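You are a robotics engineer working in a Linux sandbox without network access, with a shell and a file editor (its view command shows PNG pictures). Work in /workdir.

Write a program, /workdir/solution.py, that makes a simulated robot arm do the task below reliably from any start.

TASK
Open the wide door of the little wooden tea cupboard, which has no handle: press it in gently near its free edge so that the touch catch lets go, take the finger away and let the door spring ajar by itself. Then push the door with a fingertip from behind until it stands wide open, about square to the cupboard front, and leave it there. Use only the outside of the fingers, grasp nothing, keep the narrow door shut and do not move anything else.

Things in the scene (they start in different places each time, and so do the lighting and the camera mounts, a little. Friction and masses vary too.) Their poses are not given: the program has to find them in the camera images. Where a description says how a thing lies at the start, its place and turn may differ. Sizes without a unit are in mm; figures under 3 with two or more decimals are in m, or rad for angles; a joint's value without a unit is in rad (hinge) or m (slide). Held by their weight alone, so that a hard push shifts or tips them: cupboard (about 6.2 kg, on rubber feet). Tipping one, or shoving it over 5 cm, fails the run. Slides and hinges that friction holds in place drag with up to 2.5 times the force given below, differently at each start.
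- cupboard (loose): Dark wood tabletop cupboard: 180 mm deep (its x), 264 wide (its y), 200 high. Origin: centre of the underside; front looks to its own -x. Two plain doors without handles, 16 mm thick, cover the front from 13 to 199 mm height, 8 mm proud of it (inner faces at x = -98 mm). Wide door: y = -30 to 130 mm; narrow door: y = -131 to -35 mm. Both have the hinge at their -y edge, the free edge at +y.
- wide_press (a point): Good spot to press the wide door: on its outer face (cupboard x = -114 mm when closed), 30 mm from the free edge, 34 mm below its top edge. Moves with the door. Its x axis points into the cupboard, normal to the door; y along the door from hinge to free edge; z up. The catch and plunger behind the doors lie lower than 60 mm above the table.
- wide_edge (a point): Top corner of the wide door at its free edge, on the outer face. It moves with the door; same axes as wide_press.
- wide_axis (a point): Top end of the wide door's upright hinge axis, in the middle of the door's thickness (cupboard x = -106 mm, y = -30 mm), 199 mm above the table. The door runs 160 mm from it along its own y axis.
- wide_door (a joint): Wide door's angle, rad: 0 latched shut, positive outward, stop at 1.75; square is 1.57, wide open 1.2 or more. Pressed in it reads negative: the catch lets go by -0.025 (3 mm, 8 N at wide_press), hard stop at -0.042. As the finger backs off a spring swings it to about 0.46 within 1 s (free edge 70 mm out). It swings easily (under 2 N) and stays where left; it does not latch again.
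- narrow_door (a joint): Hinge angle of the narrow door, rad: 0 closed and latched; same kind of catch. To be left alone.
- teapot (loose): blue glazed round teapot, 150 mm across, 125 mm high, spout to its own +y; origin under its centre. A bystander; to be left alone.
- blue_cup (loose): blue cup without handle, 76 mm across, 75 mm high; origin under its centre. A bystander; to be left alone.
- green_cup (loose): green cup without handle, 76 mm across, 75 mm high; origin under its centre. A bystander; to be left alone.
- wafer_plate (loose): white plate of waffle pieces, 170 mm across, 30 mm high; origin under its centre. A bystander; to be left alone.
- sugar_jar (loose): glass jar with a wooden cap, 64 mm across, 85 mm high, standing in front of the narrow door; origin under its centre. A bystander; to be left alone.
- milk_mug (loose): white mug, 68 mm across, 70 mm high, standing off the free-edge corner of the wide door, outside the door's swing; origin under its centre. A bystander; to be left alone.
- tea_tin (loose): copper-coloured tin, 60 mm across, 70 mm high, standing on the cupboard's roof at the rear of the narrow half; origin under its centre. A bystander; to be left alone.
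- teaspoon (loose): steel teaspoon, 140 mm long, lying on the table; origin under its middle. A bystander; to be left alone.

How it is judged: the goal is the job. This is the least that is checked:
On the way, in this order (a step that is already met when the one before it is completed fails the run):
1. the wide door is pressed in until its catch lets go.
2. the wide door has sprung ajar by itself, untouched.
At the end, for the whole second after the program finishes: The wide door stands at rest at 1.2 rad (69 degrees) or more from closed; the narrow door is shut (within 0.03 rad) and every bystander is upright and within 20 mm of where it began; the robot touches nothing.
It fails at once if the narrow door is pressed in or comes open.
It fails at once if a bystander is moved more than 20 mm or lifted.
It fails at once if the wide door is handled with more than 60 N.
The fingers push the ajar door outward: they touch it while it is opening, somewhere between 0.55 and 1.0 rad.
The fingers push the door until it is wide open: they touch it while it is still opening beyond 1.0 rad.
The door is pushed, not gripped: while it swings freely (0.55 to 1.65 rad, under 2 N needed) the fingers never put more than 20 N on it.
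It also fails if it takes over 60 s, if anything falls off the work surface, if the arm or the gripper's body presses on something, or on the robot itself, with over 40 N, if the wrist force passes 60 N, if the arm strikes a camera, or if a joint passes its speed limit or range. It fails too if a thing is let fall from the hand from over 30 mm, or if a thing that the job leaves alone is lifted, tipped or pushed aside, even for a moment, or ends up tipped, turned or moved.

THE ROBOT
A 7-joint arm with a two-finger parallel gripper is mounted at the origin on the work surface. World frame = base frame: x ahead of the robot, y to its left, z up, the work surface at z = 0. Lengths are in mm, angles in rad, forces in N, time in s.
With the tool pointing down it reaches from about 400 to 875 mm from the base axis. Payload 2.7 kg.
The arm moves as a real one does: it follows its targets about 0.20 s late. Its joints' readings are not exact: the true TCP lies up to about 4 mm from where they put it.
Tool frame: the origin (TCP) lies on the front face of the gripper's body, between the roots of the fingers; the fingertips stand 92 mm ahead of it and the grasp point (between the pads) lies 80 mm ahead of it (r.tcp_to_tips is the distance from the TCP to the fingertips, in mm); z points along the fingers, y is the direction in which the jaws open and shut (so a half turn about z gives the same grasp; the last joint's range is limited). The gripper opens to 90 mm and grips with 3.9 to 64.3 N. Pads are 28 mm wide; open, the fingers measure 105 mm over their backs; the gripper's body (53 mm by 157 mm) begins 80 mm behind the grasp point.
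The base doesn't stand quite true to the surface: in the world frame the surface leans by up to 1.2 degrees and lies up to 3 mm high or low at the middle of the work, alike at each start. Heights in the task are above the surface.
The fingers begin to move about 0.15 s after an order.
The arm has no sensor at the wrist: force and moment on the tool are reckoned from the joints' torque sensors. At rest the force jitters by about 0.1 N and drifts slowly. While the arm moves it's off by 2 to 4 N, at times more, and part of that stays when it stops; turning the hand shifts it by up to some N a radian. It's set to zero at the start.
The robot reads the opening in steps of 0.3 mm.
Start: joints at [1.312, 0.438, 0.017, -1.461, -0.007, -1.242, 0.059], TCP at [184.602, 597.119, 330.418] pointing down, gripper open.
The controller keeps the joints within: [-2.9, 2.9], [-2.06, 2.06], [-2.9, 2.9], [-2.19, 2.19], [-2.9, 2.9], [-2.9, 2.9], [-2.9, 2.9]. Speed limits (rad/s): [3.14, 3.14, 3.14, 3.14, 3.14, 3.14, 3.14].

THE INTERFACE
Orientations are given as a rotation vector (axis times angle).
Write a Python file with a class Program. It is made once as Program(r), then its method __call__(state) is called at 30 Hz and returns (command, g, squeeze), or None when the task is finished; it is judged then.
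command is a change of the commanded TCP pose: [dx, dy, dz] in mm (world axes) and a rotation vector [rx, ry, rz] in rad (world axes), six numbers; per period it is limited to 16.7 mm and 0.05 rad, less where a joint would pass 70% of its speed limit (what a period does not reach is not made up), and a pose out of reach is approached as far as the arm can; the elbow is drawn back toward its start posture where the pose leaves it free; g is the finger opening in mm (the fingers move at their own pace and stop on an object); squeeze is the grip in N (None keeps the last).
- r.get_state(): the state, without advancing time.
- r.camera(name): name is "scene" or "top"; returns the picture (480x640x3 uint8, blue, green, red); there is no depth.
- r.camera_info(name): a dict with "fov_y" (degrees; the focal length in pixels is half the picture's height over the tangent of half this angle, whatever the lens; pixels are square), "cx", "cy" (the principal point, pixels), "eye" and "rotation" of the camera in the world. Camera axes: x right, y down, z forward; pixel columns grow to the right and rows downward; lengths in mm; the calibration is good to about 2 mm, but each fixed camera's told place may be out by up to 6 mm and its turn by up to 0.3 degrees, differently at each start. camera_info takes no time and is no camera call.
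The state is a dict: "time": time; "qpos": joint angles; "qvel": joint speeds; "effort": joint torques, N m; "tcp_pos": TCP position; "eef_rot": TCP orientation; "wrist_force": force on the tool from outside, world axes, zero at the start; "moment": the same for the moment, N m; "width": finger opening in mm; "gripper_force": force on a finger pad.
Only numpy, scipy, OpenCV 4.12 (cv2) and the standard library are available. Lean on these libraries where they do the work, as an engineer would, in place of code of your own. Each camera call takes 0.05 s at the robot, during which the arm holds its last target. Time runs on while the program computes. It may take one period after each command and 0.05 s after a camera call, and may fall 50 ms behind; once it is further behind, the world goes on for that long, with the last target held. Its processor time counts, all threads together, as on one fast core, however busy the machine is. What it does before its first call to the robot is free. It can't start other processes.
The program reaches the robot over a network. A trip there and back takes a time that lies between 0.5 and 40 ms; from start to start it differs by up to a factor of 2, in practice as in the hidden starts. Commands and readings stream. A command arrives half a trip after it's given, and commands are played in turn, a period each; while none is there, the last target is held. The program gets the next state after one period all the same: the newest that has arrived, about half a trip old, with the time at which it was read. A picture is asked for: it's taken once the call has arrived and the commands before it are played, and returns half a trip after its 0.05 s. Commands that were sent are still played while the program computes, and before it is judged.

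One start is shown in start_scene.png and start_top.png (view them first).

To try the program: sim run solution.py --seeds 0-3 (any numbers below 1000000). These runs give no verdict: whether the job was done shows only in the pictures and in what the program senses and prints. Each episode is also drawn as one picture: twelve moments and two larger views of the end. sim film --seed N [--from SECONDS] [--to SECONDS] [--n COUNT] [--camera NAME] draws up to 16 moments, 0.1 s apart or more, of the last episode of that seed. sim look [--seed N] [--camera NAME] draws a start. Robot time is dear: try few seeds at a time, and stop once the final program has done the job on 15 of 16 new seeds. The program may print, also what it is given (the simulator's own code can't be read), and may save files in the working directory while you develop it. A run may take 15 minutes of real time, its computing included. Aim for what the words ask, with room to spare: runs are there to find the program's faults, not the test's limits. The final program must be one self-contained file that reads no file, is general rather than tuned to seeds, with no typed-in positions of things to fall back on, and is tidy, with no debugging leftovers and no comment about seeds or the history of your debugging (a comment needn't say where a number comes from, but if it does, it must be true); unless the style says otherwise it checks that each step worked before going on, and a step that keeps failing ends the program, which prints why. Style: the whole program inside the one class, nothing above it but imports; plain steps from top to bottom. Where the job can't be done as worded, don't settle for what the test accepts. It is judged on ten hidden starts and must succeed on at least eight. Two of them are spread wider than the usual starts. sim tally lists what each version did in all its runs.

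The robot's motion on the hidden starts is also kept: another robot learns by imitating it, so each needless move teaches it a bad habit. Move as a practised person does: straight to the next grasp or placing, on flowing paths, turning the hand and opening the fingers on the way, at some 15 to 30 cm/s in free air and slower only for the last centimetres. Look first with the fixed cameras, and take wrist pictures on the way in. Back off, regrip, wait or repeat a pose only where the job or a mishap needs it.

View /workdir/start_scene.png

View /workdir/start_top.png

```bash
cd /workdir; ls -la; sim --help; sim run --help; sim look --help; sim film --help; nproc; python3 -c "import cv2,scipy,numpy;print(cv2.__version__,scipy.__version__,numpy.__version__)"
```

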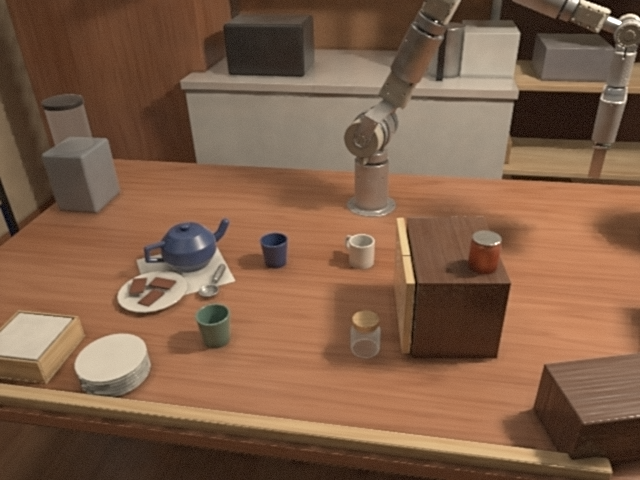

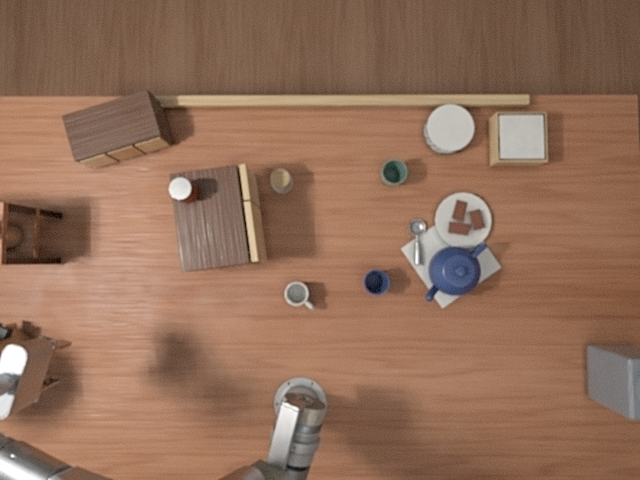

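```text
total 840
drwxr-xr-x  3 agent agent   4096 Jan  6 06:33 .
drwxr-xr-x 23 root  root    4096 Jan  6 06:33 ..
drwxr-xr-x  2 agent agent   4096 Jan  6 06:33 pics
-rw-r--r--  1 agent agent 416312 Jan  1  1970 start_scene.png
-rw-r--r--  1 agent agent 428889 Jan  1  1970 start_top.png
usage: sim [-h] {run,look,film,tally} ...

positional arguments:
  {run,look,film,tally}

options:
  -h, --help            show this help message and exit
usage: sim run [-h] [--seeds SEEDS] [--film] program

positional arguments:
  program

options:
  -h, --help     show this help message and exit
  --seeds SEEDS
  --film
usage: sim look [-h] [--seed SEED] [--camera CAMERA]

options:
  -h, --help       show this help message and exit
  --seed SEED
  --camera CAMERA
usage: sim film [-h] [--seed SEED] [--from START] [--to STOP] [--n N]
                [--camera CAMERA]

options:
  -h, --help       show this help message and exit
  --seed SEED
  --from START
  --to STOP
  --n N
  --camera CAMERA
4
4.12.0 1.16.1 2.3.5
```

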